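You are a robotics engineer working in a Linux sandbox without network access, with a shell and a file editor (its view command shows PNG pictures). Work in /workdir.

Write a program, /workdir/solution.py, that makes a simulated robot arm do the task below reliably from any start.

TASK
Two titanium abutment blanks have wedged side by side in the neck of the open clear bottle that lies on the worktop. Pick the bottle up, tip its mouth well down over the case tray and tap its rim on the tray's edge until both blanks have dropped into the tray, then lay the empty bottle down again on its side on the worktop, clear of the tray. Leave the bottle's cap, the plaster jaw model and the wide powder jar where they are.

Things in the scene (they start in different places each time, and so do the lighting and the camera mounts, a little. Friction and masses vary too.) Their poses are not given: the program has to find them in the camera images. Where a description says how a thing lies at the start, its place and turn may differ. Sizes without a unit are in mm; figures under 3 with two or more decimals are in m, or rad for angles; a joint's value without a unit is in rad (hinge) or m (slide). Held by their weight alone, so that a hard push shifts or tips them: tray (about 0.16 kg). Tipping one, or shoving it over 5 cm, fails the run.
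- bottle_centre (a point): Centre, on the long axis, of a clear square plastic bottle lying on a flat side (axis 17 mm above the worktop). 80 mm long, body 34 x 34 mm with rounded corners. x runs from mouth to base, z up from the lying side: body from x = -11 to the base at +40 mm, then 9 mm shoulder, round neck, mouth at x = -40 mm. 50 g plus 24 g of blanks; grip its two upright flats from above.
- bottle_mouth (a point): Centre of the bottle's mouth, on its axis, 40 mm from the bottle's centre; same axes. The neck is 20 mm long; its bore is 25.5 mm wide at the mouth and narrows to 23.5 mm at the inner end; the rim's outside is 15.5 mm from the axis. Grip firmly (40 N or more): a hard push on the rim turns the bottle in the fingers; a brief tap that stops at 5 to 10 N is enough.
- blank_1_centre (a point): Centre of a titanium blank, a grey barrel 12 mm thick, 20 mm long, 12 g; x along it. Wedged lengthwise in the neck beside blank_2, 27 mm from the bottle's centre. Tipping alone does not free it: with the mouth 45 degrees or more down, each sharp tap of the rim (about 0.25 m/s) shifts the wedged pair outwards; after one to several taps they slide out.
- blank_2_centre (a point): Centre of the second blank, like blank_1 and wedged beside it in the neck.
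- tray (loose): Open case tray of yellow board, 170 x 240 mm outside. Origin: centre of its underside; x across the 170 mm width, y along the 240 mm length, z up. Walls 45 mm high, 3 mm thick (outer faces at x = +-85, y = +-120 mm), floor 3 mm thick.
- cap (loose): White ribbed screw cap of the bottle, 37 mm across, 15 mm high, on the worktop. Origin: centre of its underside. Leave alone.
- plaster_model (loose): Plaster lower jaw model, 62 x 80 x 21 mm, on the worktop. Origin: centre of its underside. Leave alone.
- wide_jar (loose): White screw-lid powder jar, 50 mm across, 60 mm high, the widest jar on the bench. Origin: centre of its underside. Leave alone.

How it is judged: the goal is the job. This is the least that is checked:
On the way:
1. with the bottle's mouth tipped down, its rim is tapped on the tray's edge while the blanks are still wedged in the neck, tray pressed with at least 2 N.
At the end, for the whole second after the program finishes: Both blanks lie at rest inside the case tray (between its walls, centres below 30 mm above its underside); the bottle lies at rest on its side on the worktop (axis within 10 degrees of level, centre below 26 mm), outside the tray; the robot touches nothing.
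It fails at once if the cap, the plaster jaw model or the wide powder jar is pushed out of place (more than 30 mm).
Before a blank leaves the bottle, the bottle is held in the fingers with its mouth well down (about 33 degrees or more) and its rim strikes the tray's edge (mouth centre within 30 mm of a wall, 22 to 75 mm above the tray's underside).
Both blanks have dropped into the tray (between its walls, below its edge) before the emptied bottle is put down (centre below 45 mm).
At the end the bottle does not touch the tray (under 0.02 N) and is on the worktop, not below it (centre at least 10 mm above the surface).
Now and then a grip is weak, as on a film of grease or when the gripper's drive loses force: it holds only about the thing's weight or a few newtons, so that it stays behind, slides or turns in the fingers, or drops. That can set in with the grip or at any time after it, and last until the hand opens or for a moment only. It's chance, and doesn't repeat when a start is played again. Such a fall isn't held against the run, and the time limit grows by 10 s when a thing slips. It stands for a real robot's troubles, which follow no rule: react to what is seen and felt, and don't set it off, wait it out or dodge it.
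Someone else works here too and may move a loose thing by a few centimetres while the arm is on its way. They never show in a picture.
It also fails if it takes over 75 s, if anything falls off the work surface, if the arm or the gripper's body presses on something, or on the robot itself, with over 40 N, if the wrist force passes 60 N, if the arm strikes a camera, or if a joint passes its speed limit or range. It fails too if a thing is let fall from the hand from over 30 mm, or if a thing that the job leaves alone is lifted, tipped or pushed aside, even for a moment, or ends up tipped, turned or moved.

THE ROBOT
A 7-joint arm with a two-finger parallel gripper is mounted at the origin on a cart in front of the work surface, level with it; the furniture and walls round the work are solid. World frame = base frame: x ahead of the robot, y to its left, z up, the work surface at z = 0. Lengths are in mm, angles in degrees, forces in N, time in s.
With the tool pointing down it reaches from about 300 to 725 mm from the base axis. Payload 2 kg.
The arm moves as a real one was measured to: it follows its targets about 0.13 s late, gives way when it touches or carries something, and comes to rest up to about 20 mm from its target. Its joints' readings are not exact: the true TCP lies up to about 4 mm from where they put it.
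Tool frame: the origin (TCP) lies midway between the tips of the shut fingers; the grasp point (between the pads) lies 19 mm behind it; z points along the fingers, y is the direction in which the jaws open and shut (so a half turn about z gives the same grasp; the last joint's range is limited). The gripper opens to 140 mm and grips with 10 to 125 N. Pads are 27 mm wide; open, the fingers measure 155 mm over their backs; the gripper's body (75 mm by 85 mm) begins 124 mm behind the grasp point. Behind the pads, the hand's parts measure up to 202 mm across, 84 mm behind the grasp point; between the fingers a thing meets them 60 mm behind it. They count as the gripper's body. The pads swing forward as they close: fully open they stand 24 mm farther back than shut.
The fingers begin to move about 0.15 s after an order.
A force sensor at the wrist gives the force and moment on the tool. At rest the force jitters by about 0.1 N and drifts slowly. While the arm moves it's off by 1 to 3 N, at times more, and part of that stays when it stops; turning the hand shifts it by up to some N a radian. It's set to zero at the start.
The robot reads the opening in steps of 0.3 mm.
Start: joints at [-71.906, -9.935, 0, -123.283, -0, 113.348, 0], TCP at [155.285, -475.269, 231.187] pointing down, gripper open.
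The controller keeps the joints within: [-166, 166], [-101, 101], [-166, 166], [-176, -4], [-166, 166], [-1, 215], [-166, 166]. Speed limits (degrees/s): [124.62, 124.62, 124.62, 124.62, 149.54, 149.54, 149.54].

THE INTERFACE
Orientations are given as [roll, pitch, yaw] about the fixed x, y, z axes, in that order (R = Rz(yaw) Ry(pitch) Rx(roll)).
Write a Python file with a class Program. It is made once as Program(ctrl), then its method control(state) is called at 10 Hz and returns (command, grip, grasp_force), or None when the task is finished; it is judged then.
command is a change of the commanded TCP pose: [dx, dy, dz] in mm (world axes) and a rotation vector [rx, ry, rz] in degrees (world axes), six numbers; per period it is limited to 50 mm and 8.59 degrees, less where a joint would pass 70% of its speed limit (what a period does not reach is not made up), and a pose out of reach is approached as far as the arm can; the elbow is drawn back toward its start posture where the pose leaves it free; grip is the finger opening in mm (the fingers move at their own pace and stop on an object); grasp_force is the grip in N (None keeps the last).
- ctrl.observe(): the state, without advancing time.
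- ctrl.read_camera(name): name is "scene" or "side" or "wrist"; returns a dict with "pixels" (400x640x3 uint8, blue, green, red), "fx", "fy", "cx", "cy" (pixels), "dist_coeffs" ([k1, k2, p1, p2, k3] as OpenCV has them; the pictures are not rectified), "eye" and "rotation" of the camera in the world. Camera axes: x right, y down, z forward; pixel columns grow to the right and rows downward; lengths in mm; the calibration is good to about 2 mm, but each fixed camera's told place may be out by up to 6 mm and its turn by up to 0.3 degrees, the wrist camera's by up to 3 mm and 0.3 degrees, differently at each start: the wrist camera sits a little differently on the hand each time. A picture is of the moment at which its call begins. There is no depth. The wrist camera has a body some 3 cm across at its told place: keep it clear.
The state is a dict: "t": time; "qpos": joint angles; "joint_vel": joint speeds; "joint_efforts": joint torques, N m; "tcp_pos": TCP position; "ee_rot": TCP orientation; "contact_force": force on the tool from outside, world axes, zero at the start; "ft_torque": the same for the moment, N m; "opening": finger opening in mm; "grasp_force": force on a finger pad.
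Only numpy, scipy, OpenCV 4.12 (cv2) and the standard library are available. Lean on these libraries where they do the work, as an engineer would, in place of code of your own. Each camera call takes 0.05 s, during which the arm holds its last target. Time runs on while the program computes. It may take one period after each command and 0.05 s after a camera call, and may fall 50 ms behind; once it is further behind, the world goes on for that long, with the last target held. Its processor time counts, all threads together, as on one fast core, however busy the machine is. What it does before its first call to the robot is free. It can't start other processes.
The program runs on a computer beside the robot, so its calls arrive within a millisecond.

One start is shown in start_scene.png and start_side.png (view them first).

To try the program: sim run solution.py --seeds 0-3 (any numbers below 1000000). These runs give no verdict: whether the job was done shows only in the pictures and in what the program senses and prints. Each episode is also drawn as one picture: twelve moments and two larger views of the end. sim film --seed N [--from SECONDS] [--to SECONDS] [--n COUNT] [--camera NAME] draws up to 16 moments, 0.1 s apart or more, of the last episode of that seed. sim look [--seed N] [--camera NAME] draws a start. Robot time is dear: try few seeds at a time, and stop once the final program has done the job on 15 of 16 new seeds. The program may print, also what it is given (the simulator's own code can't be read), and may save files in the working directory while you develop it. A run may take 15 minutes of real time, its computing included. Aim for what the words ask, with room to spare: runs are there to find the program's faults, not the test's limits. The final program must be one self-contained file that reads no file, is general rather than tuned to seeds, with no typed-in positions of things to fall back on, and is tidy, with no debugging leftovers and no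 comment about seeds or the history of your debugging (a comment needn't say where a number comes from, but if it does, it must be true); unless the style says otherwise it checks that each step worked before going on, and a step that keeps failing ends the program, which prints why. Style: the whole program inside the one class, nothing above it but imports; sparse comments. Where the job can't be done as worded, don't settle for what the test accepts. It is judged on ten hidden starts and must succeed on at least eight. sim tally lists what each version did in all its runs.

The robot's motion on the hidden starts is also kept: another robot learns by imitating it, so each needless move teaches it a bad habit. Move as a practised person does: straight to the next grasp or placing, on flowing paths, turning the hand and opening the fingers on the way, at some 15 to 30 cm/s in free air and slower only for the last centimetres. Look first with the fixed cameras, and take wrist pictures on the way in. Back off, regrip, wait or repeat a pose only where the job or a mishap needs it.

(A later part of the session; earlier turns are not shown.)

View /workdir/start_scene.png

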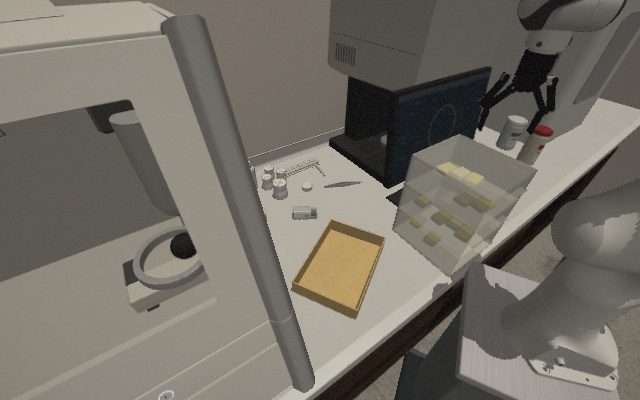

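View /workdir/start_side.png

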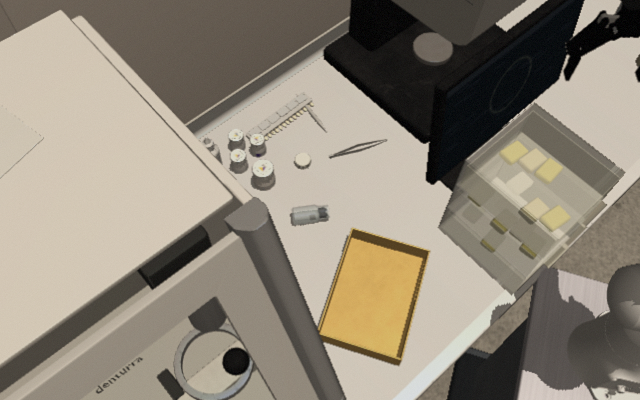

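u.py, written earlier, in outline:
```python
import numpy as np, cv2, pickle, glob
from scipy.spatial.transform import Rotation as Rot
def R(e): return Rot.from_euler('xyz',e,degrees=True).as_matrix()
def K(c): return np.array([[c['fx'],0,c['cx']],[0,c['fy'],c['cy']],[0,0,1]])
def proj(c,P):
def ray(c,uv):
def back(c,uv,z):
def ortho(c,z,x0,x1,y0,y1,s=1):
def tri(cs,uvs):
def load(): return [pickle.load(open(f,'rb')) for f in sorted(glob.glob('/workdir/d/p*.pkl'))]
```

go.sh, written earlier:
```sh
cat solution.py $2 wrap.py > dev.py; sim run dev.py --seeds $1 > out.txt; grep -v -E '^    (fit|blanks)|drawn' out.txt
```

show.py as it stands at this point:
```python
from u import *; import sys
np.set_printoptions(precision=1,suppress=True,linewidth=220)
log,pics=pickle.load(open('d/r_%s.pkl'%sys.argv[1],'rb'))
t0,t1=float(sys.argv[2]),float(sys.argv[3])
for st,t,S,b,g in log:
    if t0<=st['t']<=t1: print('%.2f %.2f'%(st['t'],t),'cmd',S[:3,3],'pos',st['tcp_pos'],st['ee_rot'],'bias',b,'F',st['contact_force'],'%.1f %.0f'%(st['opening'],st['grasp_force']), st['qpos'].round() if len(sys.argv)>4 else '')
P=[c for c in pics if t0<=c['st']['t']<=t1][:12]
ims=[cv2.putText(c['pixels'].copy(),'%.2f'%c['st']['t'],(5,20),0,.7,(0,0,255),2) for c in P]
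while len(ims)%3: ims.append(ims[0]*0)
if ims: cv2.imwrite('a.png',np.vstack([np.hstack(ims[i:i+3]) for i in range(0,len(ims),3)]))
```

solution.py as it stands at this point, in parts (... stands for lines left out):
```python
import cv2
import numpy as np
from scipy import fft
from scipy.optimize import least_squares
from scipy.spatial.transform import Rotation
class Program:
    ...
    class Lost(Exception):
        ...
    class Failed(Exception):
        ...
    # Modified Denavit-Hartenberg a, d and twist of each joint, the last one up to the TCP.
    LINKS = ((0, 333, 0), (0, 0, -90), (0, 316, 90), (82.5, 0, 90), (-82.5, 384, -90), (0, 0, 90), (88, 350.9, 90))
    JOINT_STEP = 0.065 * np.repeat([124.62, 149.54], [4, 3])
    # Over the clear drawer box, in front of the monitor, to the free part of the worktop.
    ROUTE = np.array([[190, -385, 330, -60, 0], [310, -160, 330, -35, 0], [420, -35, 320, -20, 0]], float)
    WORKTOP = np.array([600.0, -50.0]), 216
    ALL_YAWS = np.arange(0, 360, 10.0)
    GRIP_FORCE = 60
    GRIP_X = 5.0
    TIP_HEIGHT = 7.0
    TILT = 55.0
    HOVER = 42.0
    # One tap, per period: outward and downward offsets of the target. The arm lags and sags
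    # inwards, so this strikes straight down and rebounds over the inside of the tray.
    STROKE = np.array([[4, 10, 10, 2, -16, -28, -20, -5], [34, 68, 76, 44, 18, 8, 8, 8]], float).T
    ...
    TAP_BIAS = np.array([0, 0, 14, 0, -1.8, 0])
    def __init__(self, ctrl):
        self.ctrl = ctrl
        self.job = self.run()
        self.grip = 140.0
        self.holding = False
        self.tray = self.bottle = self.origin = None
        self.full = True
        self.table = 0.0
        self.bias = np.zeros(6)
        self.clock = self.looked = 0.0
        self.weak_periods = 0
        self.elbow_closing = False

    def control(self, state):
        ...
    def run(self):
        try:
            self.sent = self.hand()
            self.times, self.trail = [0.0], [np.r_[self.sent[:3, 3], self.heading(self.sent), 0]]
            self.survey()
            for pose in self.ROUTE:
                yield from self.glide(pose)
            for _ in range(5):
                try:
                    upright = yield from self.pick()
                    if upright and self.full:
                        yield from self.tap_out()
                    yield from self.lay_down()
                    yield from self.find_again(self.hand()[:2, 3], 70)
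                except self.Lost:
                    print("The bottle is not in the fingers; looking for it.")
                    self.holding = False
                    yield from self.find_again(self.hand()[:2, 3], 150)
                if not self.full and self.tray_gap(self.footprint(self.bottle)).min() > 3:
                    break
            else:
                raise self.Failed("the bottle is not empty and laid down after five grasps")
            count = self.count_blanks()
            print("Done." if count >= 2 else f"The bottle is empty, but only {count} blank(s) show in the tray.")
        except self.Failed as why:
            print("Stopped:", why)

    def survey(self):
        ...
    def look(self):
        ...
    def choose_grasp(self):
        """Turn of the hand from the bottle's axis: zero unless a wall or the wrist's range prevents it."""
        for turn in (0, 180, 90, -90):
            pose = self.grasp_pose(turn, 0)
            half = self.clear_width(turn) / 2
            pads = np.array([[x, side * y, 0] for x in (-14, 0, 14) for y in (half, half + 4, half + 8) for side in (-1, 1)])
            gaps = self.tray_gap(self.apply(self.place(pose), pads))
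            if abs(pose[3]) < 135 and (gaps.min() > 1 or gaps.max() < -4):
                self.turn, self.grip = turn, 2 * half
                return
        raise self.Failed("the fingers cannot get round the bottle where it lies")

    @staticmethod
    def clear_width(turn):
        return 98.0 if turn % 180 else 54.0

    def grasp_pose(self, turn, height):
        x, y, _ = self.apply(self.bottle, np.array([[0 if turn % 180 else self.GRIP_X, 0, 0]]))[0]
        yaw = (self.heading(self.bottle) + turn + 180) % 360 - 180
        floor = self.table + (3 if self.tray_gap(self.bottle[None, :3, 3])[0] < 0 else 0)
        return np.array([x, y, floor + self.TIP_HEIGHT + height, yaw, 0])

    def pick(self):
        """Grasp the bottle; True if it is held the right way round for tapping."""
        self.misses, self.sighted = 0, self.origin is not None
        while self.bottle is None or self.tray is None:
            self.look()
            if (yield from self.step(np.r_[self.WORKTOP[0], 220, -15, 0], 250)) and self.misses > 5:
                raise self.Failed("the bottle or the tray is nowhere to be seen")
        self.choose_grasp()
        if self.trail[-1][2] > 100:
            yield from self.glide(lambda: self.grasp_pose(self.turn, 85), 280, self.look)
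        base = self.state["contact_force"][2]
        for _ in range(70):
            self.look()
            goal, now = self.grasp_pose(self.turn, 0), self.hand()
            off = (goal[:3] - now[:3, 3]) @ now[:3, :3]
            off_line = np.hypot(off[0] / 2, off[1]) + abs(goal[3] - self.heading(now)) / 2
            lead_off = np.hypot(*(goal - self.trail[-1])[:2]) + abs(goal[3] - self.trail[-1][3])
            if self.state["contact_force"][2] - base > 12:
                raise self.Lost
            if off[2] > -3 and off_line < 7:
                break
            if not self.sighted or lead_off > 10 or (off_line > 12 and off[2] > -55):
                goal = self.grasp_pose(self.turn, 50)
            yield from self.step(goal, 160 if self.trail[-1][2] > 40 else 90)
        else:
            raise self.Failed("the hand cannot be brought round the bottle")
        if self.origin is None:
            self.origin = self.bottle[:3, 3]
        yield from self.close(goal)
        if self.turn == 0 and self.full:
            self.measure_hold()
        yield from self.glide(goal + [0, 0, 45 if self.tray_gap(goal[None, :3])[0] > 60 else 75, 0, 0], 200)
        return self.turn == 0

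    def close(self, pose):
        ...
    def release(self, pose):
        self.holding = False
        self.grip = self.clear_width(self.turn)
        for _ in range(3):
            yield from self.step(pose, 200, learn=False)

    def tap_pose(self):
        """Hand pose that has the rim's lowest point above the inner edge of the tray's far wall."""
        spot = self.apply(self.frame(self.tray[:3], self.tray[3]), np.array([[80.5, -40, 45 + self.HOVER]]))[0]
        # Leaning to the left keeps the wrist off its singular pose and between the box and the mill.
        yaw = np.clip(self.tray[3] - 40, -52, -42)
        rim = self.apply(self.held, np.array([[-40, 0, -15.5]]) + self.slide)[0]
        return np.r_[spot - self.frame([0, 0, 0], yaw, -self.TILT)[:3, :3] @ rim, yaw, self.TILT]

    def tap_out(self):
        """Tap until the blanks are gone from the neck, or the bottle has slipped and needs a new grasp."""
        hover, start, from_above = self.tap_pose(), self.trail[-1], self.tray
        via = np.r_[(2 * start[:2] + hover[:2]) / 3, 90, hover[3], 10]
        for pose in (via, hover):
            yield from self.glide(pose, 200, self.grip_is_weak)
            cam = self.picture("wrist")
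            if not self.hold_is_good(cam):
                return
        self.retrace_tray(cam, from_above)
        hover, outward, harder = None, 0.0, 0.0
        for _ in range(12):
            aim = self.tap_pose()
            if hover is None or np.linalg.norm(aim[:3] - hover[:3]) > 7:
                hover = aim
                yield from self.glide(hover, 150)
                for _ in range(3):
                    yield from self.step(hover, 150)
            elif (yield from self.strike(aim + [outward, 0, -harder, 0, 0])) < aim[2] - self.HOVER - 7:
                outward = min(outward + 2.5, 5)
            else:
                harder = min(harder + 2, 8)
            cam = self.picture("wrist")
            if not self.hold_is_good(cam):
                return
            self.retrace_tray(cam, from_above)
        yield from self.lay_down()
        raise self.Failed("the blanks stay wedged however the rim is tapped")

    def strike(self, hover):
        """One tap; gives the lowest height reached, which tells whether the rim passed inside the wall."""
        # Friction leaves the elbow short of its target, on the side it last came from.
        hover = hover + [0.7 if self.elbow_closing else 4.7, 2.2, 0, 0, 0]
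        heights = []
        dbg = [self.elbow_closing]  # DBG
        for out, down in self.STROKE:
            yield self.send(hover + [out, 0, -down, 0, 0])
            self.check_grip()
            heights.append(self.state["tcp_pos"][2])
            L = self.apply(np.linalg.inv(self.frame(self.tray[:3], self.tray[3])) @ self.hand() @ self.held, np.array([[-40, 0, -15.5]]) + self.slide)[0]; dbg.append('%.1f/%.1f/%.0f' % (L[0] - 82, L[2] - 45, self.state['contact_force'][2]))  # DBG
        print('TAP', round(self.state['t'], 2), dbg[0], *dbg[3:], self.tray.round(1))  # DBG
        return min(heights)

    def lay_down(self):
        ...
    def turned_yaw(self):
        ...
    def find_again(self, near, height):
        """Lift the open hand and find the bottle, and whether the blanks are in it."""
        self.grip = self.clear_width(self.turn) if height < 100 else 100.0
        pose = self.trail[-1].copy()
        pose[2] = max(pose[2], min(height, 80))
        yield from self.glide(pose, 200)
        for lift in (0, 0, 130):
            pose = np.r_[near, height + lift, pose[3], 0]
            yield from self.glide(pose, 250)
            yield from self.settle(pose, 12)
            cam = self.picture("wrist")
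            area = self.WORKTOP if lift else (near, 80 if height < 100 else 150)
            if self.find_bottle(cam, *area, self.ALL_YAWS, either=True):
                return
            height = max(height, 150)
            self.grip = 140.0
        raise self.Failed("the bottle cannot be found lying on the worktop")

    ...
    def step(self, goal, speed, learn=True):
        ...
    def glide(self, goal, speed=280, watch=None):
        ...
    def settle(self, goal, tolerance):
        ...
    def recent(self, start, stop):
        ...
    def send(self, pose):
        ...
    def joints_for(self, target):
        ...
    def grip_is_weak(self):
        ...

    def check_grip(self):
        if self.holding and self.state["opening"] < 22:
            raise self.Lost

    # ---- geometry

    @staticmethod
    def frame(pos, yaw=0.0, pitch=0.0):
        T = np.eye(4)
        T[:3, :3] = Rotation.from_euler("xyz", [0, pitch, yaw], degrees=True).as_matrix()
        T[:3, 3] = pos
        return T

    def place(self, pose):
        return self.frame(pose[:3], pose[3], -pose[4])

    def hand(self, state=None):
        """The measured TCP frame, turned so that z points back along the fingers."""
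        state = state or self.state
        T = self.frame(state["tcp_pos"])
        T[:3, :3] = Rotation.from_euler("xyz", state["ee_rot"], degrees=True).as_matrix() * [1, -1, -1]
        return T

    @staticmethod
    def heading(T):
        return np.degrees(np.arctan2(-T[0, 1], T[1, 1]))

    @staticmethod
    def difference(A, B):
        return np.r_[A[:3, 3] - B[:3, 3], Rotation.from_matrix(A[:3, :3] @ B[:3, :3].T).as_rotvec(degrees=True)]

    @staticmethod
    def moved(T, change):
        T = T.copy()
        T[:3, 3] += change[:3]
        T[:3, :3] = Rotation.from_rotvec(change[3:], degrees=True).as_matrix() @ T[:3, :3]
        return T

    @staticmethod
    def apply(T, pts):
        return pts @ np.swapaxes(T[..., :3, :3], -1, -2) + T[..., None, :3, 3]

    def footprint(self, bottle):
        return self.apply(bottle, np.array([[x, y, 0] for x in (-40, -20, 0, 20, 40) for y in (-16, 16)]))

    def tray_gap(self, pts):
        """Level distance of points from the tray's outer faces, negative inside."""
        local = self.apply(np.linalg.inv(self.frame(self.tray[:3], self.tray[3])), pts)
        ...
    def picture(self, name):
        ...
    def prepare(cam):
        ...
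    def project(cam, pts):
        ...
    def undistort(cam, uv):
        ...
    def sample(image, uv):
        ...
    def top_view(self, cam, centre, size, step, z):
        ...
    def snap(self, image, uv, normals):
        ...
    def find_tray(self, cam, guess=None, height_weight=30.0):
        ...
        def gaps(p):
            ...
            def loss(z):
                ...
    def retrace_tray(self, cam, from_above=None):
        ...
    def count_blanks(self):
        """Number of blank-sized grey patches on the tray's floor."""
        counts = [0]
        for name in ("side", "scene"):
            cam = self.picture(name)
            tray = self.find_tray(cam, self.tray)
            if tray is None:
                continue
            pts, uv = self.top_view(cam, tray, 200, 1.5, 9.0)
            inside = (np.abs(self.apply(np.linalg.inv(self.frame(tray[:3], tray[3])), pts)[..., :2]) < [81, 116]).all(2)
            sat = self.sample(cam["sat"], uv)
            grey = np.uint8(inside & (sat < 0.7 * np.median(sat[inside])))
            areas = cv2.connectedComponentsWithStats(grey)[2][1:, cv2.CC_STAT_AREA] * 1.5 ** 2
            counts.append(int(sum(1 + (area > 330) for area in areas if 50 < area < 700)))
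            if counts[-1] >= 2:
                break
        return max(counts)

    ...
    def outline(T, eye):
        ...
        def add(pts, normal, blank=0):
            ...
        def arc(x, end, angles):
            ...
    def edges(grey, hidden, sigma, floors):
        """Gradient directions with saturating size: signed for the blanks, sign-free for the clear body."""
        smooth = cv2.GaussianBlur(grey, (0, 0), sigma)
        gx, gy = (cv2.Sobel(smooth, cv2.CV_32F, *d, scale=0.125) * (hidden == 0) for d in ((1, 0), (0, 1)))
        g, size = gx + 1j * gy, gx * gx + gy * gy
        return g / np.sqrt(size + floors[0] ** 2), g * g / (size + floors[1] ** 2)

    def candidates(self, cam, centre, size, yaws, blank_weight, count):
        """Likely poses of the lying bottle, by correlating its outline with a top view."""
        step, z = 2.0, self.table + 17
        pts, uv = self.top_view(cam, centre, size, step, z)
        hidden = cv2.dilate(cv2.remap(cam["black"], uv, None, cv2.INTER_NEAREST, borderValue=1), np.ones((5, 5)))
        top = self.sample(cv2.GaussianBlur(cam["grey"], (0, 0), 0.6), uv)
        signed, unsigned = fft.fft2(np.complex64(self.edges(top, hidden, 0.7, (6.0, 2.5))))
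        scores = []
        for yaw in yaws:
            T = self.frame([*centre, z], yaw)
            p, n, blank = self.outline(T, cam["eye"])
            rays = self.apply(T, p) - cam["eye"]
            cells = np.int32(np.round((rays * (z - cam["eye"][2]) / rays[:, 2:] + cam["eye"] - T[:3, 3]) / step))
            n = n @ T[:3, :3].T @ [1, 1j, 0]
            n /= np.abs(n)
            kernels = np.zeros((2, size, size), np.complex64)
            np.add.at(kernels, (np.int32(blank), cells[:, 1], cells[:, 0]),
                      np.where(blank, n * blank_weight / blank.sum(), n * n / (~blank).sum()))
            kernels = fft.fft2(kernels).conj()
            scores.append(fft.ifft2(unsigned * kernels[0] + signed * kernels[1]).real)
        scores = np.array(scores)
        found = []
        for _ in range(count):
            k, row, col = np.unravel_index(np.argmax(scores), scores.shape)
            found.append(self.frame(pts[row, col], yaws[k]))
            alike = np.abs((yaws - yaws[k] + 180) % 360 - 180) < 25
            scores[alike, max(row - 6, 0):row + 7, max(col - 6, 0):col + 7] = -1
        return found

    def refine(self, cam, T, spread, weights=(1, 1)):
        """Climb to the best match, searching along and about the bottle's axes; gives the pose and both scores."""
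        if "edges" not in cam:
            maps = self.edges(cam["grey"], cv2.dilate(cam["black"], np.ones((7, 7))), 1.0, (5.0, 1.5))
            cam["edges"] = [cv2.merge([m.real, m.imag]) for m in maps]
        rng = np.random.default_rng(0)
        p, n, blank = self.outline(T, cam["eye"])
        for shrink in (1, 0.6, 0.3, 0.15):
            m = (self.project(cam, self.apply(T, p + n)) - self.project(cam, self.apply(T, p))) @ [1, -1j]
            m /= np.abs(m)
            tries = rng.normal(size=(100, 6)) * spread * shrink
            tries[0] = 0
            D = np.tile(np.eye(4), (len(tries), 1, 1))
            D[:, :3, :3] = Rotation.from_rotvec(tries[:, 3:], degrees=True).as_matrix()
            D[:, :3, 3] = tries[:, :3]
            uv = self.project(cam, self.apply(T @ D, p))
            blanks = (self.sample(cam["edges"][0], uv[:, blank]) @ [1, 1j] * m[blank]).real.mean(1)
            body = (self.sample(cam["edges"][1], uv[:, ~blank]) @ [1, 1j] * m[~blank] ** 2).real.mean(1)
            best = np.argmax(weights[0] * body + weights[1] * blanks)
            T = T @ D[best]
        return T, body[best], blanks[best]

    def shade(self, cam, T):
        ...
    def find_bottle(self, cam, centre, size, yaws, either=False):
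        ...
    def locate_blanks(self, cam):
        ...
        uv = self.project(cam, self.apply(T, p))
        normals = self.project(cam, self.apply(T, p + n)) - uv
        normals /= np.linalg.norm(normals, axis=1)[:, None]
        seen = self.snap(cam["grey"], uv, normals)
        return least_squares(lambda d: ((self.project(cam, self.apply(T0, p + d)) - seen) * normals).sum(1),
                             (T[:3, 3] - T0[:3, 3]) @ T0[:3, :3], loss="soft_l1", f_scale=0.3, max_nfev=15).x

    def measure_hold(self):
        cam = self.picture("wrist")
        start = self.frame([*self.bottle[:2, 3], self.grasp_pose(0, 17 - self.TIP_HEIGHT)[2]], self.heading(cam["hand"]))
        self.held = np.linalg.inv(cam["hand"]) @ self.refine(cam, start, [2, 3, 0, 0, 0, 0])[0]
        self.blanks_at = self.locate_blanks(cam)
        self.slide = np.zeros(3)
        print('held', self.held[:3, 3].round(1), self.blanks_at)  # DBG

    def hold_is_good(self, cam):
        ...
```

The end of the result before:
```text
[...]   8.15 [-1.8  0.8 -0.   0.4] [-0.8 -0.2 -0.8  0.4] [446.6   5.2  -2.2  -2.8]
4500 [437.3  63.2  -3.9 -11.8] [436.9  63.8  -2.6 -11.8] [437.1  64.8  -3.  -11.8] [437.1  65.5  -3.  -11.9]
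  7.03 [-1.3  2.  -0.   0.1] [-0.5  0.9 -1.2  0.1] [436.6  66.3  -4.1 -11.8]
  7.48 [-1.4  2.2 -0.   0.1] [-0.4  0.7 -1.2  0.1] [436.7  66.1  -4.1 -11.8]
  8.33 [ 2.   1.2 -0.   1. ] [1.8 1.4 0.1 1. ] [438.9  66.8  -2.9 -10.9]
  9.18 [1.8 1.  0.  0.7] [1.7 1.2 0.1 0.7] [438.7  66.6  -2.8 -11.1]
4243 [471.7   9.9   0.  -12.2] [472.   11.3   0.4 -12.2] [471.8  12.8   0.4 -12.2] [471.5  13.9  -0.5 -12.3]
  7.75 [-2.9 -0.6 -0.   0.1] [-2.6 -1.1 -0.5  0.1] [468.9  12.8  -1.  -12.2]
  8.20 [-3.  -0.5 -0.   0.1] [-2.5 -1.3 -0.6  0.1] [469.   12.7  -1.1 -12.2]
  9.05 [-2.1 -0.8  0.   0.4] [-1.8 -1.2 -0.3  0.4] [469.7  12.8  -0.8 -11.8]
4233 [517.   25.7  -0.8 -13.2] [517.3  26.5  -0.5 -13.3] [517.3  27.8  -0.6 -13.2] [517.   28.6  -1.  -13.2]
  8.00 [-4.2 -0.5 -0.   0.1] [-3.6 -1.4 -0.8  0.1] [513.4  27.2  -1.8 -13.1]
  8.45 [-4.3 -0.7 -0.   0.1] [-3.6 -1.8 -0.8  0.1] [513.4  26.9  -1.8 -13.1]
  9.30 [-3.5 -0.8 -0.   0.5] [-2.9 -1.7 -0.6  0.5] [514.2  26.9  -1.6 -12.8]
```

```bash
cd /workdir; python3 - <<'E'
s=open('solution.py').read()
def rep(a,b):
    global s
    assert s.count(a)==1,(s.count(a),a); s=s.replace(a,b)
a=s.index("        hover, outward, harder = None"); b=s.index("        yield from self.lay_down()\n        raise")
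s=s[:a]+'''        hover, outward, harder = None, 0.0, 0.0
        for _ in range(12):
            aim = self.tap_pose()
            if hover is None or np.linalg.norm(aim[:3] - hover[:3]) > 7:
                hover = aim
                yield from self.glide(hover, 150)
                for _ in range(3):
                    yield from self.step(hover, 150)
                # Friction leaves the elbow short of its target, on the side it last came from.
                lag = 0.7 if self.elbow_closing else 4.7
            else:
                lowest = yield from self.strike(aim + [lag + outward, 2.2, -harder, 0, 0])
                if lowest < aim[2] - self.HOVER - 7:
                    outward = min(outward + 1.5, 4.5)
                else:
                    harder = min(harder + 2, 8)
                lag, from_above = 4.7, None
            cam = self.picture("wrist")
            if not self.hold_is_good(cam):
                return
            self.retrace_tray(cam, from_above)
'''+s[b:]
rep("""        # Friction leaves the elbow short of its target, on the side it last came from.
        hover = hover + [0.7 if self.elbow_closing else 4.7, 2.2, 0, 0, 0]
""","")
rep("[[80.5, -40","[[82, -40")
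open('solution.py','w').write(s)
E
cat > inj.py <<'E'

P0=Program
class Program(P0):
    _done=0; _k=None
    def picture(s,n):
        c=P0.picture(s,n)
        if s._k is None: s._k=MODES[int(c['eye'][0]*10)]; print('MODE',s._k)
        return c
    def control(s,st):
        r=P0.control(s,st)
        if r is None: return r
        tilt=abs(st['ee_rot'][1]); m=s._k
        if not s._done and s.holding and {'lift':st['tcp_pos'][2]>20,'tilt':tilt>30,'hover':tilt>53,'strike':tilt>50 and st['tcp_pos'][2]<100,'back':s.trail[-1][4]<50 and tilt>52}[m]: s._done=1; print('INJECT',st['t'])
        if 0<s._done<4: s._done+=1; r=(r[0],38.,r[2])
        return r
MODES={4215:'lift',4391:'tilt',4441:'hover',4211:'strike',4281:'back',4500:'hover',4243:'strike',4233:'tilt'}
E
sh go.sh 0-4 inj.py | grep -v -E 'moved \[|held'; grep -E 'seed|fit' out.txt | awk '$2>6 || /seed/' | cut -c1-110
```

```text
seed 0: ran (8.93 s, 0.13 s of it while the program computed)
  peaks (forces smoothed over 0.04 s; joint_speed as a share of its limit): {'wrist_N': 6.1, 'joint_speed': 0.49}
  printed:
    MODE lift
    INJECT 5.8167
    The bottle is not in the fingers; looking for it.
    Done.
    tag 4215
seed 1: ran (10.8 s)
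  peaks (forces smoothed over 0.04 s; joint_speed as a share of its limit): {'wrist_N': 5.52, 'joint_speed': 0.61}
  printed:
    MODE tilt
    INJECT 7.1
    The bottle is not in the fingers; looking for it.
    The bottle is empty, but only 0 blank(s) show in the tray.
    tag 4391
seed 2: ran (20.36 s, 0.06 s of it while the program computed)
  peaks (forces smoothed over 0.04 s; joint_speed as a share of its limit): {'wrist_N': 7.52, 'joint_speed': 0.54}; upsets: ['tray was moved 19 mm at 7.1 s']
  printed:
    MODE hover
    INJECT 7.8
    The bottle is not in the fingers; looking for it.
    Done.
    tag 4441
seed 3: ran (17.55 s)
  peaks (forces smoothed over 0.04 s; joint_speed as a share of its limit): {'wrist_N': 11.06, 'joint_speed': 0.61}; upsets: ['tray was moved 25 mm at 2.6 s']
  printed:
    MODE strike
    INJECT 7.75
    TAP 8.15 True 2.8/16.3/-1 1.9/-1.4/4 4.4/0.1/-3 -0.6/8.2/-1 -5.3/24.4/0 -5.6/40.1/1 [446.    5.1  -2.4  -3.2]
    The bottle is not in the fingers; looking for it.
    Done.
    tag 4211
seed 4: ran (19.36 s, 0.06 s of it while the program computed)
  peaks (forces smoothed over 0.04 s; joint_speed as a share of its limit): {'wrist_N': 11.35, 'joint_speed': 0.59}
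  printed:
    MODE back
    TAP 16.11 True 0.4/14.6/-1 2.1/-2.4/5 4.4/-0.3/-2 0.1/9.0/-2 -5.7/24.6/-1 -7.1/38.9/-0 [484.6  43.2  -3.7 -17.3]
    INJECT 16.2583
    The bottle is not in the fingers; looking for it.
    Done.
    tag 4281
5 run
seed 0: ran (8.93 s, 0.13 s of it while the program computed)
    fit 7.47 True [724.4 -64.8  14.9] -12.8 [  0.58   0.33   0.65 -10.  ]
    fit 7.47 True [747.  -37.   14.9] -21.4 [0.21 0.45 0.52 1.  ]
    fit 7.47 True [707.2 -38.4  14.9] 61.6 [0.16 0.46 0.51 0.25]
    fit 7.47 True [782.6 -72.3  14.9] -130.4 [ 0.06  0.55  0.85 59.  ]
    fit 7.47 False [725.5 -68.8  14.9] -7.0 [ 7.200e-01  1.000e-02  6.500e-01 -1.075e+01]
seed 1: ran (10.8 s)
    fit 9.35 True [573.4 -47.9  14.7] -40.0 [ 0.62  0.39  0.88 -8.  ]
    fit 9.35 True [582.2 -51.9  14.7] 143.0 [ 0.53  0.4   0.95 -8.  ]
    fit 9.35 True [507.8 -71.1  14.7] 96.4 [  0.35   0.43   0.46 111.  ]
    fit 9.35 True [ 485.8 -104.9   14.7] -168.3 [  0.26   0.45   0.66 105.  ]
    fit 9.35 False [587.8 -59.5  14.7] -42.7 [ 0.88 -0.44  1.02 -9.75]
seed 2: ran (20.36 s, 0.06 s of it while the program computed)
    fit 10.25 True [ 453.5 -103.6   13.9] -20.6 [  0.45   0.4    0.67 123.  ]
    fit 10.25 True [461.4 -83.4  13.9] -19.7 [ 0.73  0.07  0.91 43.5 ]
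    fit 10.25 True [458.5 -81.2  13.9] 166.5 [ 0.56  0.23  0.83 27.25]
    fit 10.25 True [ 579.6 -147.3   13.9] -105.6 [0.36 0.36 0.99 2.  ]
    fit 10.25 False [459.6 -82.5  13.9] -20.0 [ 0.76  0.05  0.93 45.  ]
    fit 10.25 False [462.7 -84.9  13.9] -17.4 [ 0.74 -0.09  0.9  41.25]
    fit 10.61 False [459.  -81.9  13.9] -20.4 [ 0.78 -0.09  0.88 45.  ]
    fit 10.96 False [459.8 -81.2  13.9] -20.7 [ 0.75 -0.11  0.93 32.  ]
    fit 11.31 False [460.6 -79.2  13.9] -20.1 [ 0.79 -0.09  0.9  26.  ]
    fit 11.66 False [460.7 -82.9  13.9] -14.7 [ 0.8   0.2   0.82 38.  ]
    fit 12.01 False [460.  -81.9  13.9] -14.4 [ 0.78  0.24  0.73 34.25]
    fit 12.36 False [459.9 -78.4  13.9] -16.4 [ 0.74 -0.08  0.69 58.25]
    fit 12.71 False [455.  -76.   13.9] -16.6 [ 0.81 -0.29  0.73 58.5 ]
    fit 18.96 True [625.  -35.6  13.9] -29.7 [ 0.81  0.02  0.76 -9.75]
    fit 18.96 True [623.7 -53.9  13.9] 141.6 [ 0.34  0.32  0.85 -0.75]
    fit 18.96 True [620.6 -52.2  13.9] -22.8 [0.37 0.27 0.84 0.  ]
    fit 18.96 True [622.2 -41.7  13.9] -6.4 [ 0.28  0.32  0.64 -8.75]
    fit 18.96 False [624.7 -35.3  13.9] -31.1 [ 0.85 -0.03  0.81 -9.  ]
seed 3: ran (17.55 s)
    fit 10.0 True [527.3  84.1  15.7] 92.3 [  0.32   0.7    0.44 124.  ]
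    fit 10.0 True [524.4  32.7  15.7] -98.7 [  0.16   0.62   0.44 122.25]
    fit 10.0 True [435.3 -74.   15.7] -23.0 [ 0.13  0.44  0.51 88.  ]
    fit 10.0 True [560.  -19.7  15.7] -122.4 [0.21 0.33 0.99 3.  ]
    fit 10.0 False [455.4 -85.1  15.7] -13.7 [ 8.5e-01 -2.0e-02  9.0e-01  4.5e+01]
    fit 10.0 False [455.2 -85.2  15.7] -13.3 [ 8.4e-01 -1.0e-02  9.1e-01  4.4e+01]
    fit 10.3 False [454.4 -84.7  15.7] -11.8 [ 0.79 -0.    0.88 46.25]
    fit 10.65 False [455.  -84.3  15.7] -12.7 [ 0.81  0.12  0.9  41.  ]
    fit 11.0 False [456.5 -82.9  15.7] -13.7 [ 0.82 -0.37  0.86 18.25]
    fit 11.35 False [456.  -82.2  15.7] -13.6 [ 0.85 -0.41  0.84 31.  ]
    fit 11.7 False [455.4 -81.4  15.7] -13.0 [ 0.85 -0.44  0.85 45.25]
    fit 12.05 False [454.4 -80.8  15.7] -13.0 [ 0.85 -0.43  0.87 48.25]
    fit 12.4 False [454.3 -80.5  15.7] -12.6 [ 0.84 -0.4   0.84 49.  ]
    fit 16.15 True [610.7 -38.   15.7] -17.2 [0.21 0.46 0.47 0.  ]
    fit 16.15 True [613.6 -16.3  15.7] 77.3 [ 0.32  0.31  0.46 -1.  ]
    fit 16.15 True [ 5.843e+02 -5.000e-01  1.570e+01] 87.7 [0.23 0.29 1.   1.  ]
    fit 16.15 True [639.9 -46.   15.7] -4.3 [0.1  0.42 1.   0.  ]
    fit 16.15 False [596.5 -65.3  15.7] -28.8 [  0.77  -0.38   0.89 -11.  ]
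seed 4: ran (19.36 s, 0.06 s of it while the program computed)
    fit 11.56 True [607.8 -81.4  12.5] -51.5 [0.63 0.9  0.64 1.25]
    fit 11.56 True [607.8 -81.5  12.5] -51.4 [0.67 0.91 0.64 1.25]
    fit 11.86 True [607.9 -81.5  12.5] -51.3 [0.68 0.9  0.65 2.  ]
    fit 17.96 True [543.5  15.2  12.5] 77.8 [  0.27   0.67   0.34 129.25]
    fit 17.96 True [ 620.9 -102.3   12.5] -16.4 [0.44 0.49 0.79 6.  ]
    fit 17.96 True [532.7 -39.2  12.5] -100.3 [  0.35   0.44   0.52 141.25]
    fit 17.96 True [584.8 -26.   12.5] -153.8 [ 0.11  0.51  1.   22.  ]
    fit 17.96 False [ 636.8 -107.1   12.5] -16.4 [0.72 0.07 0.9  4.  ]
seed 0 drawn, picture: /workdir/pics/film_35_0.png
seed 1 drawn, picture: /workdir/pics/film_35_1.png
seed 2 drawn, picture: /workdir/pics/film_35_2.png
seed 3 drawn, picture: /workdir/pics/film_35_3.png
seed 4 drawn, picture: /workdir/pics/film_35_4.png
```

```bash
cd /workdir; python3 -c "
from u import *
ims=[]
for t,a in (('4215',[5.5,7.4,7.5]),('4391',[7,9.3,9.4]),('4441',[10.2,12,18.9]),('4211',[9.9,11.6,16.1]),('4281',[7.5,11.5,17.9])):
    log,pics=pickle.load(open('d/r_%s.pkl'%t,'rb')); r=[]
    for x in a:
        c=min(pics,key=lambda c:abs(c['st']['t']-x)); r.append(cv2.putText(c['pixels'].copy(),'%s %.2f'%(t,c['st']['t']),(5,20),0,.7,(0,0,255),2))
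    ims.append(np.hstack(r))
cv2.imwrite('a.png',np.vstack(ims))"; grep -A14 'seed 4' out.txt | tail -8; python3 - <<'E'
import pickle
log,pics=pickle.load(open('/workdir/d/r_4281.pkl','rb'))
print([(round(l[0]['t'],1),round(l[0]['grasp_force']),round(l[0]['opening'],1)) for l in log if 4.8<l[0]['t']<11])
E
```

View /workdir/a.png

```text
    fit 3.96 True [ 682.8 -155.6   12.5] -21.3 [0.67 0.89 0.63 2.  ]
    blanks 5.31 [0.93 0.63]
    held [-7.9  0.1  6.5] [-0.08843322 -0.05684915 -2.54122799]
    blanks 6.16 [0.92 0.55]
    moved [-0.  -0.1 -0.2]
--
seed 4 drawn, picture: /workdir/pics/film_35_4.png
5 run
[(4.8, 0, 53.9), (4.9, 0, 53.9), (5.0, 0, 53.9), (5.1, 0, 53.9), (5.2, 0, 44.0), (5.3, 60, 31.4), (5.5, 60, 31.4), (5.6, 60, 31.4), (5.7, 60, 31.4), (5.8, 60, 31.4), (5.9, 60, 31.4), (6.0, 60, 31.4), (6.1, 60, 31.4), (6.2, 60, 31.4), (6.3, 60, 31.4), (6.4, 60, 31.4), (6.5, 60, 31.4), (6.6, 5, 33.8), (6.7, 65, 30.8), (6.8, 65, 30.8), (6.9, 65, 30.8), (7.0, 65, 30.8), (7.1, 65, 30.8), (7.2, 65, 30.8), (7.3, 65, 30.8), (7.4, 65, 30.8), (7.5, 65, 30.8), (7.7, 65, 30.8), (7.8, 65, 30.8), (7.9, 65, 30.8), (8.0, 65, 30.8), (8.1, 65, 30.8), (8.2, 65, 30.8), (8.3, 65, 30.8), (8.4, 65, 30.8), (8.5, 65, 30.8), (8.6, 65, 30.8), (8.7, 65, 30.8), (8.8, 65, 30.8), (8.9, 65, 30.8), (9.0, 65, 30.8), (9.1, 65, 30.8), (9.2, 65, 30.8), (9.3, 65, 30.8), (9.4, 65, 30.8), (9.5, 65, 30.8), (9.6, 65, 30.8), (9.7, 65, 30.8), (9.8, 65, 30.8), (9.9, 66, 30.8), (10.0, 65, 30.8), (10.1, 66, 30.8), (10.2, 66, 30.8), (10.3, 66, 30.8), (10.4, 66, 30.8), (10.5, 66, 30.8), (10.6, 66, 30.8), (10.7, 66, 30.8), (10.8, 0, 41.0), (10.9, 0, 53.9), (11.0, 0, 53.9)]
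```

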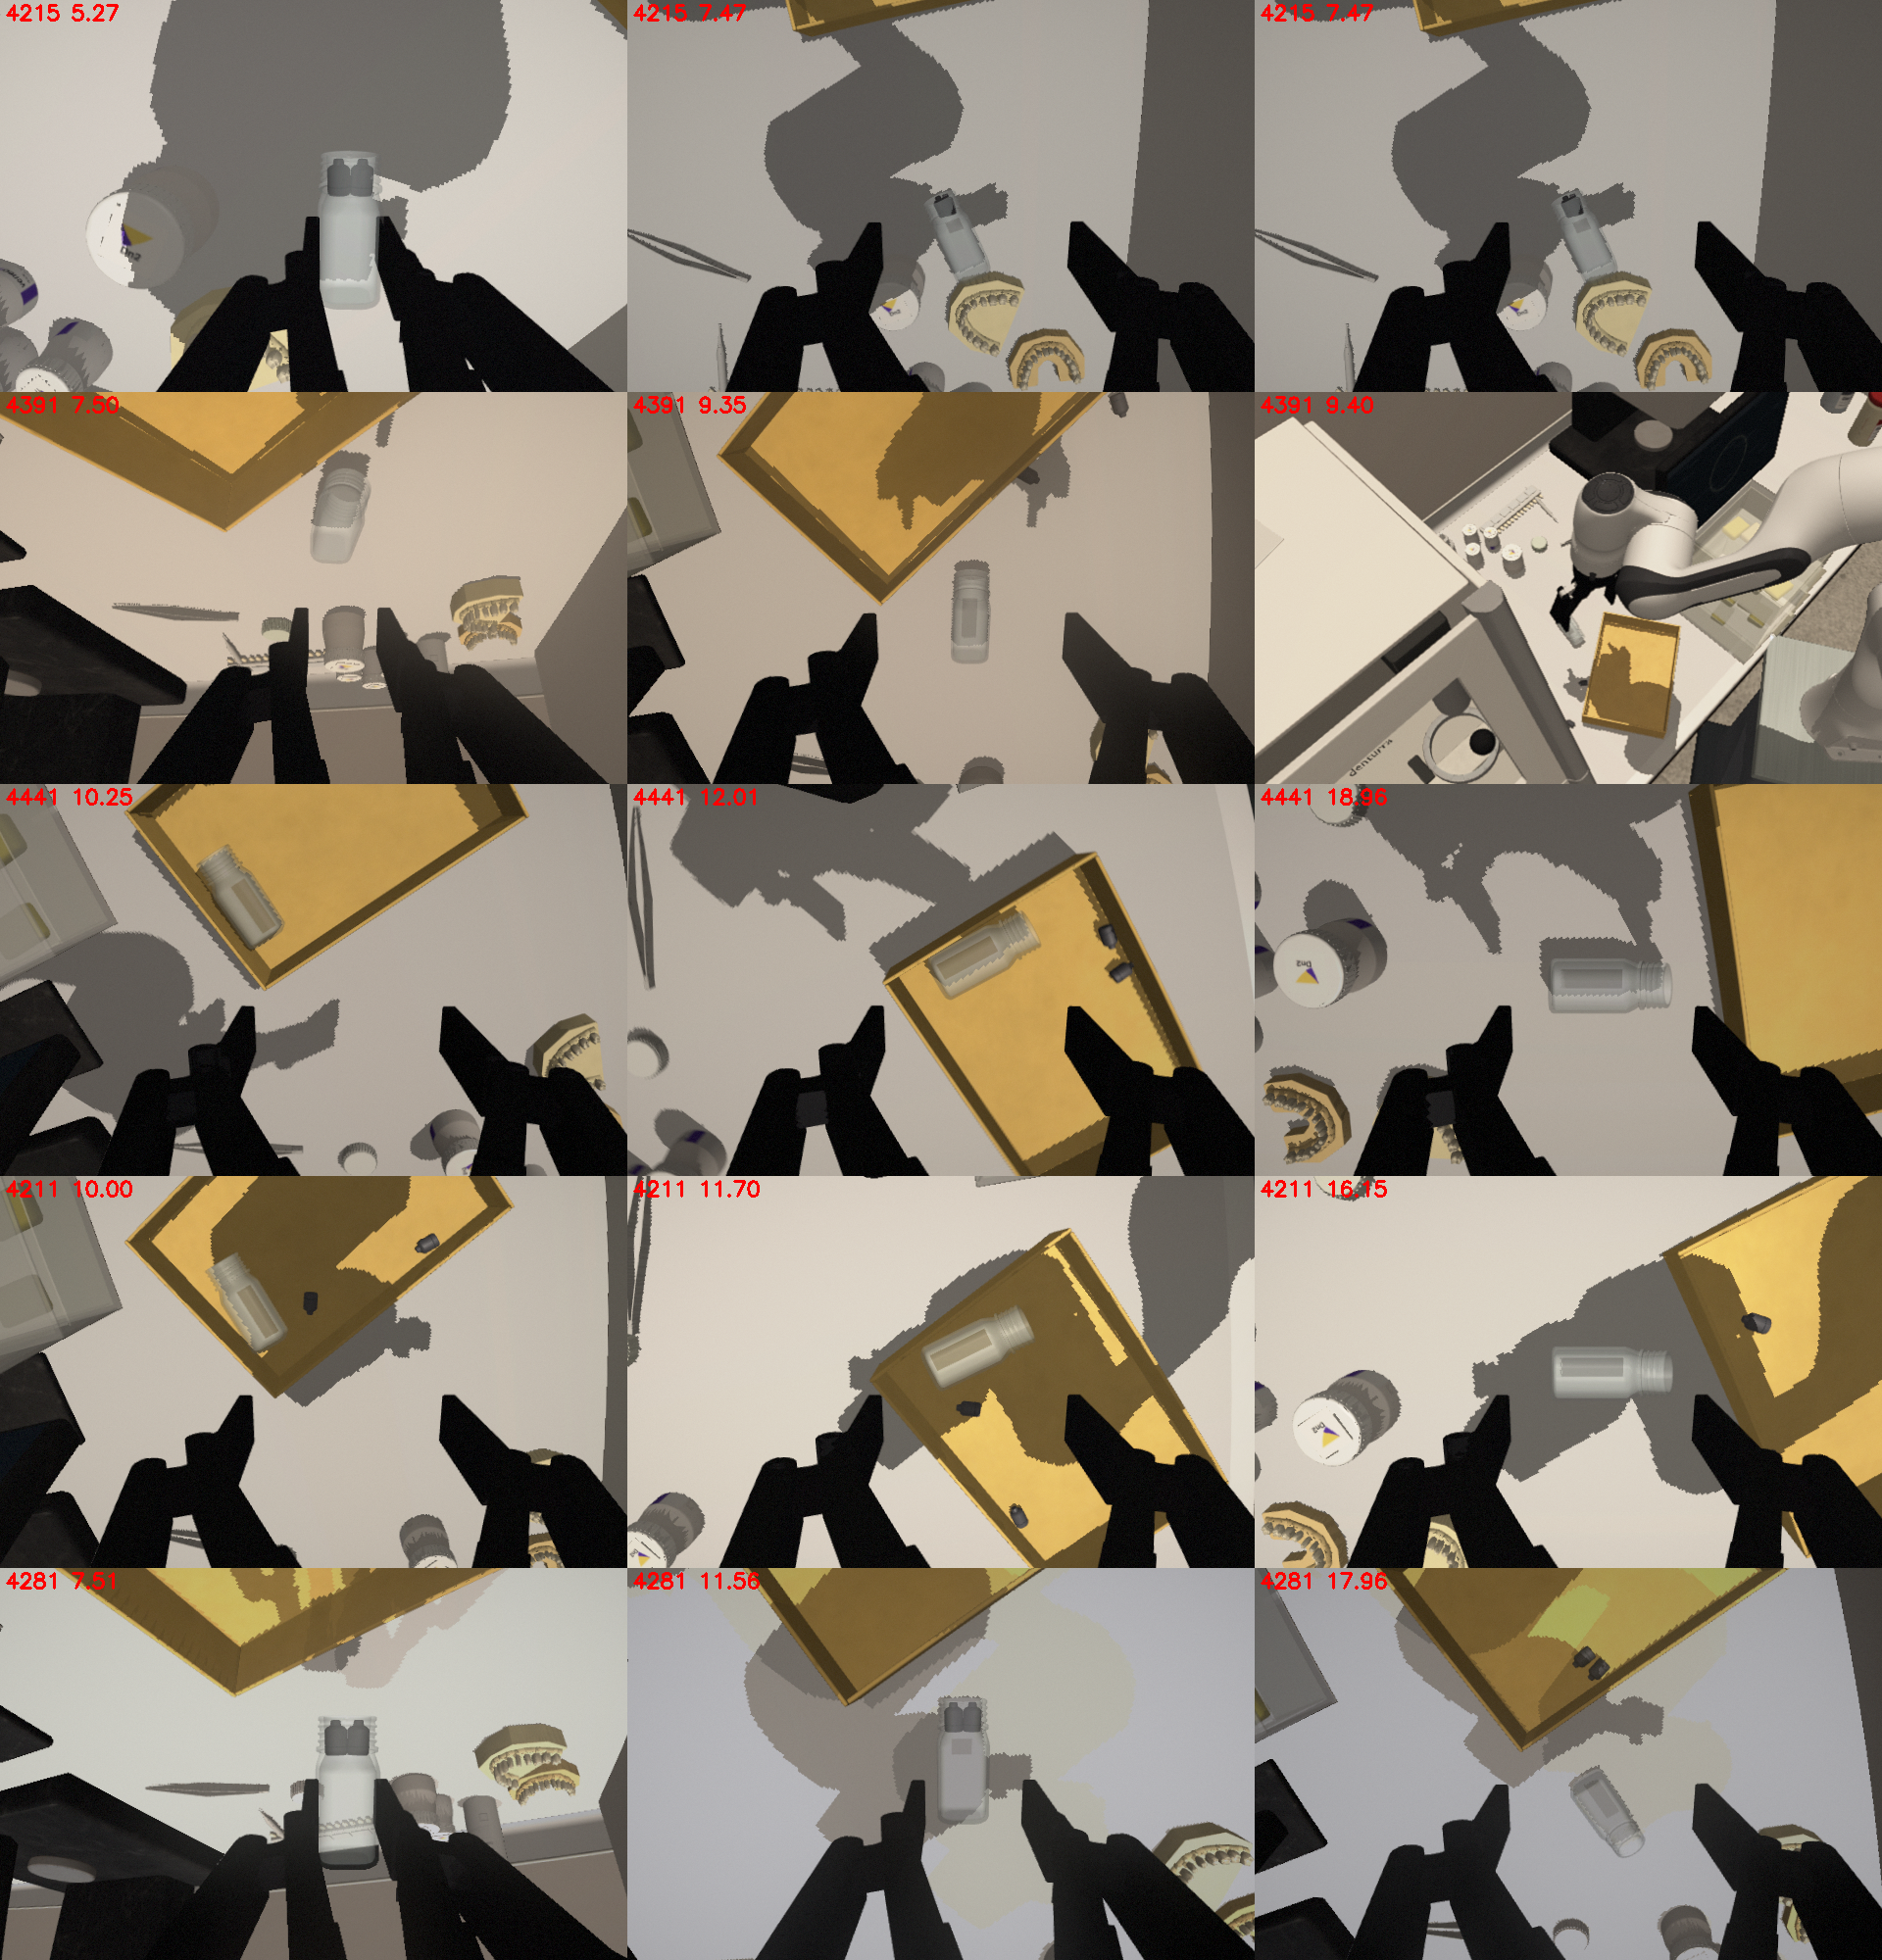

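```bash
cd /workdir; cp d/r_4215.pkl d/roll.pkl; python3 - <<'E'
s=open('solution.py').read()
def rep(a,b,n=1):
    global s
    assert s.count(a)==n,(s.count(a),a); s=s.replace(a,b)
# blank layout as a hypothesis
rep("""    GRIP_FORCE = 60
""","""    # Offset of a wedged blank from the bottle's axis; a fall can roll the pair onto its side.
    SIDE_BY_SIDE, STACKED = (0, 6.0, 0), (0, 0, 6.0)
    GRIP_FORCE = 60
""")
rep("        self.full = True\n","        self.pair = self.SIDE_BY_SIDE\n")
rep("if upright and self.full:","if upright and self.pair:")
rep("if not self.full and","if not self.pair and")
rep("== 0 and self.full:","== 0 and self.pair:")
a=s.index("    @staticmethod\n    def outline("); b=s.index("    @staticmethod\n    def edges(")
s=s[:a]+'''    @staticmethod
    def outline(T, eye, pair):
        """The bottle's outline seen from eye: points and normals in its own frame, and which are the blanks'."""
        eye = (eye - T[:3, 3]) @ T[:3, :3]
        ex = np.array([1.0, 0, 0])
        across = np.array([0, eye[2], -eye[1]]) / np.hypot(eye[1], eye[2])
        facing = np.cross(ex, across)

        def part(xs, offsets, normal):
            pts = np.reshape(xs, (-1, 1)) * ex + offsets
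            return np.hstack([pts, np.broadcast_to(normal, pts.shape)])

        def arc(x, end, angles):
            """Radial directions on the half of an end face that forms the outline."""
            a = np.radians(angles)[:, None]
            return np.sin(a) * across - np.sign((eye[0] - x) * end) * np.cos(a) * facing

        base = arc(40, 1, np.arange(-48, 49, 8))
        body = [part(39.5, 15 * base / (base ** 4).sum(1, keepdims=True) ** 0.25, ex),
                part(-39.3, 14.5 * arc(-40, -1, np.arange(-60, 61, 10)), -ex)]
        blank = [part(-17.4, 4.8 * arc(-17, 1, np.arange(-45, 46, 15)), ex),
                 part(-36.8, 2.3 * arc(-37, -1, [-40, 0, 40]), -ex)]
        for n in (across, -across):
            body += [part(np.arange(-8, 38, 3), 10 * np.tanh(3 * n) + 7 * n, n), part(np.arange(-38, -20, 4), 15.5 * n, n)]
            blank += [part(np.arange(-31, -18, 1.5), 6 * n, n),
                      part([-33.3, -32.3], np.outer([4.2, 5.2], n), (n - ex) / 1.41)]
        body, blank = np.vstack(body), np.vstack(blank)
        model = [body]
        for offset in (np.array(pair), -np.array(pair)) if pair else ():
            rel = blank[:, :3] + 2 * offset
            along = rel[:, 0] - (eye[0] + 27) * (rel @ facing) / (eye @ facing)
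            covered = (np.abs(rel @ across) < (6.3 if pair[1] else 5)) & (along > -32) & (along < -17.8)
            model.append(blank[~covered] + np.r_[offset, 0, 0, 0])
        model = np.vstack(model)
        return model[:, :3], model[:, 3:], np.arange(len(model)) >= len(body)

'''+s[b:]
rep("def candidates(self, cam, centre, size, yaws, blank_weight, count):","def candidates(self, cam, centre, size, yaws, pair, count):")
rep("""            p, n, blank = self.outline(T, cam["eye"])
            rays""","""            p, n, blank = self.outline(T, cam["eye"], pair)
            rays""")
rep("n * blank_weight / blank.sum()","n / max(blank.sum(), 1)")
a=s.index("    def refine("); b=s.index("    def measure_hold(")
s=s[:a]+'''    def refine(self, cam, T, pair, spread, body_weight=1):
        """Climb to the best match, searching along and about the bottle's axes; gives the pose and both scores."""
        if "edges" not in cam:
            maps = self.edges(cam["grey"], cv2.dilate(cam["black"], np.ones((7, 7))), 1.0, (5.0, 1.5))
            cam["edges"] = cv2.merge([part for m in maps for part in (m.real, m.imag)])
        rng = np.random.default_rng(0)
        p, n, blank = self.outline(T, cam["eye"], pair)
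        for shrink in (1, 0.6, 0.3, 0.15):
            m = (self.project(cam, self.apply(T, p + n)) - self.project(cam, self.apply(T, p))) @ [1, -1j]
            m /= np.abs(m)
            tries = rng.normal(size=(100, 6)) * spread * shrink
            tries[0] = 0
            D = np.tile(np.eye(4), (len(tries), 1, 1))
            D[:, :3, :3] = Rotation.from_rotvec(tries[:, 3:], degrees=True).as_matrix()
            D[:, :3, 3] = tries[:, :3]
            seen = self.sample(cam["edges"], self.project(cam, self.apply(T @ D, p))).view(np.complex64)
            blanks = (seen[..., 0] * m).real @ blank / max(blank.sum(), 1)
            body = (seen[..., 1] * m * m).real @ ~blank / (~blank).sum()
            best = np.argmax(body_weight * body + blanks)
            T = T @ D[best]
        return T, body[best], blanks[best]

    def shade(self, cam, T, pair):
        """Brightness of the darker blank's place relative to the bottle's shoulder."""
        places = ((-25, -pair[1]), (-25, pair[1]), (-8, -9), (-8, 9))
        pts = np.array([[[x + dx, y + dy, 0] for dx in (-3, 0, 3) for dy in (-2, 0, 2)] for x, y in places])
        grey = np.median(self.sample(cam["grey"], self.project(cam, self.apply(T, pts))), axis=1)
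        return grey[:2].min() / max(grey[2:].max(), 1)

    def find_bottle(self, cam, centre, size, yaws, pairs=None):
        """Update the bottle's pose from a picture, and its contents if several are offered."""
        found = []
        for pair in pairs or [self.pair]:
            for T in self.candidates(cam, centre, size, yaws, pair, 2 if len(yaws) < 20 else 4):
                T, body, blanks = self.refine(cam, T, pair, [2, 2, 0, 0, 0, 4])
                inside = self.apply(T, np.array([[[x, y, 0] for x in range(-30, 36, 5) for y in (-8, 8)]]))
                colour = np.percentile(self.sample(cam["sat"], self.project(cam, inside)), 75) - cam["tint"]
                if pair:
                    fits = body > 0.4 and blanks > 0.5 and body + blanks > 1.15 and self.shade(cam, T, pair) < 0.85
                else:
                    fits = body > 0.6
                print('fit', round(self.state['t'], 2), pair, T[:3, 3].round(1), round(self.heading(T), 1), '%.2f %.2f %.2f %d' % (body, blanks, self.shade(cam, T, pair or (0, 6)), colour), fits and colour < 70)  # DBG
                if fits and colour < 70:
                    found.append((body + blanks, T, pair))
        if found:
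            _, self.bottle, self.pair = max(found, key=lambda fit: fit[0])
        return bool(found)

    def locate_blanks(self, cam):
        """Offset of the blanks from their place in the held bottle, or None if they are not about there."""
        T0 = cam["hand"] @ self.held
        T, _, score = self.refine(cam, T0, self.pair, [4, 0.5, 2, 0, 0, 0], body_weight=0)
        print('blanks', round(self.state['t'], 2), np.round([score, self.shade(cam, T, self.pair)], 2))  # DBG
        if score < 0.5 or self.shade(cam, T, self.pair) > 0.85:
            return None
        p, n, blank = self.outline(T, cam["eye"], self.pair)
        p, n = p[blank], n[blank]
        uv = self.project(cam, self.apply(T, p))
        normals = self.project(cam, self.apply(T, p + n)) - uv
        normals /= np.linalg.norm(normals, axis=1)[:, None]
        seen = self.snap(cam["grey"], uv, normals)
        return least_squares(lambda d: ((self.project(cam, self.apply(T0, p + d)) - seen) * normals).sum(1),
                             (T[:3, 3] - T0[:3, 3]) @ T0[:3, :3], loss="soft_l1", f_scale=0.3, max_nfev=15).x

'''+s[b:]
rep("self.refine(cam, start, [2","self.refine(cam, start, self.pair, [2")
rep("self.ALL_YAWS, either=True)","self.ALL_YAWS, (self.SIDE_BY_SIDE, self.STACKED, None))")
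a=s.index("            pts, uv = self.top_view(cam, tray"); b=s.index("            if counts[-1] >= 2")
s=s[:a]+'''            pts, uv = self.top_view(cam, tray, 220, 1.5, 9.0)
            gaps = self.tray_gap(pts.reshape(-1, 3)).reshape(pts.shape[:2])
            sat = self.sample(cam["sat"], uv)
            _, _, stats, centres = cv2.connectedComponentsWithStats(np.uint8(sat < 0.7 * np.median(sat[gaps < -10])))
            areas = [area * 1.5 ** 2 for area, (col, row) in zip(stats[:, cv2.CC_STAT_AREA], np.int32(centres))
                     if gaps[row, col] < 0]
            counts.append(sum(1 + int(area > 330) for area in areas if 50 < area < 700))
'''+s[b:]
rep("""            tray = self.find_tray(cam, self.tray)
            if tray is None:
                continue
            pts, uv = self.top_view(cam, tray,""","""            pts, uv = self.top_view(cam, self.tray,""")
rep("98.0 if turn % 180 else 54.0","98.0 if turn % 180 else 50.0")
rep("self.turn, self.grip = turn, 2 * half","self.turn = turn")
rep("""        if self.trail[-1][2] > 100:
""","""        if self.trail[-1][2] > 100:
            self.grip = max(self.clear_width(self.turn), 80)
""")
rep("""            if not self.sighted or lead_off > 10 or (off_line > 12 and off[2] > -55):
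                goal = self.grasp_pose(self.turn, 50)
""","""            self.grip = self.clear_width(self.turn)
            if not self.sighted or self.misses > 1:
                goal, self.grip = self.grasp_pose(self.turn, 110), 120.0
            elif lead_off > 10 or (off_line > 9 and off[2] > -55):
                goal = self.grasp_pose(self.turn, 50)
""")
rep("""        self.grip = self.clear_width(self.turn) if height < 100 else 100.0
""","""        self.grip = self.clear_width(self.turn)
""")
rep("""            pose = np.r_[near, height + lift, pose[3], 0]
""","""            pose = np.r_[near, height + lift, pose[3], 0]
            if height > 100:
                self.grip = 120.0
""")
rep("""            height = max(height, 150)
            self.grip = 140.0
""","""            height = max(height, 150)
""")
open('solution.py','w').write(s)
E
cat > t5.py <<'E'
from u import *; from solution import Program; import sys,builtins
np.set_printoptions(precision=1,suppress=True,linewidth=200)
V=Program(None); V.state={'t':0}; P=print
for t in sys.argv[1:]:
    log,pics=pickle.load(open('d/r_%s.pkl'%t,'rb')); P(t)
    c=[c for c in pics if c['name']=='wrist'][-1]; V.prepare(c); V.table=c['mem']['table']; V.tray=c['mem']['tray']
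    L=[]; builtins.print=lambda *a:L.append(a[2:]); V.find_bottle(c,c['hand'][:2,3],150,V.ALL_YAWS,(V.SIDE_BY_SIDE,V.STACKED,None)); builtins.print=P
    for k in range(3): P('  ',*max(L[4*k:4*k+4],key=lambda l:sum(map(float,l[3].split()[:2]))))
    side=[c for c in pics if c['name']=='side']; V.picture=lambda n:V.prepare(side[-1]); P('  ->',V.pair,'count',V.count_blanks())
E
python3 t5.py 4215 4391 4441 4211 4281 4500 4243 4233
```

```text
4215
   (0, 6.0, 0) [724.3 -64.8  14.9] -13.2 0.58 0.34 0.66 -9 False
   (0, 0, 6.0) [721.7 -68.1  14.9] -9.3 0.50 0.42 0.69 -10 False
   None [734.4 -65.8  14.9] -16.2 0.62 0.00 0.74 -9 True
  -> None count 0
4391
   (0, 6.0, 0) [573.6 -48.1  14.7] -39.9 0.62 0.39 0.89 -8 False
   (0, 0, 6.0) [576.4 -50.5  14.7] 136.4 0.61 0.48 0.92 -9 False
   None [587.6 -59.5  14.7] -41.9 0.87 0.00 1.04 -10 True
  -> None count 0
4441
   (0, 6.0, 0) [623.8 -53.9  13.9] 141.8 0.34 0.32 0.84 0 False
   (0, 0, 6.0) [619.4 -53.6  13.9] -20.2 0.32 0.38 0.80 0 False
   None [624.7 -35.3  13.9] -31.1 0.84 0.00 0.79 -9 True
  -> None count 2
4211
   (0, 6.0, 0) [610.6 -37.9  15.7] -16.8 0.20 0.47 0.46 0 False
   (0, 0, 6.0) [606.9 -45.6  15.7] -29.1 0.38 0.38 0.47 0 False
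   None [596.4 -65.1  15.7] -28.9 0.77 0.00 0.89 -11 True
  -> None count 2
4281
   (0, 6.0, 0) [543.5  15.1  12.5] 78.1 0.27 0.67 0.35 129 False
   (0, 0, 6.0) [539.9  13.9  12.5] 66.5 0.13 0.79 0.44 130 False
   None [ 638.3 -106.8   12.5] 161.1 0.84 0.00 0.98 5 True
  -> None count 2
4500
   (0, 6.0, 0) [488.9 -38.3  13.5] 82.1 0.20 0.63 0.28 148 False
   (0, 0, 6.0) [459.8 -65.3  13.5] 174.2 0.27 0.58 0.27 149 False
   None [574.8 -48.7  13.5] -51.2 0.72 0.00 0.97 6 True
  -> None count 2
4243
   (0, 6.0, 0) [519.  -93.2  16.1] 79.2 0.29 0.49 0.47 143 False
   (0, 0, 6.0) [597.7 -85.4  16.1] 129.2 0.41 0.40 0.92 4 False
   None [605.  -91.4  16.1] -52.5 0.72 0.00 0.98 5 True
  -> None count 2
4233
   (0, 6.0, 0) [560.1 -79.7  15.5] 80.5 0.26 0.59 0.33 136 False
   (0, 0, 6.0) [641.1 -67.   15.5] 131.4 0.38 0.59 0.81 -3 False
   None [647.5 -70.1  15.5] -52.9 0.65 0.00 0.99 -3 True
  -> None count 2
```

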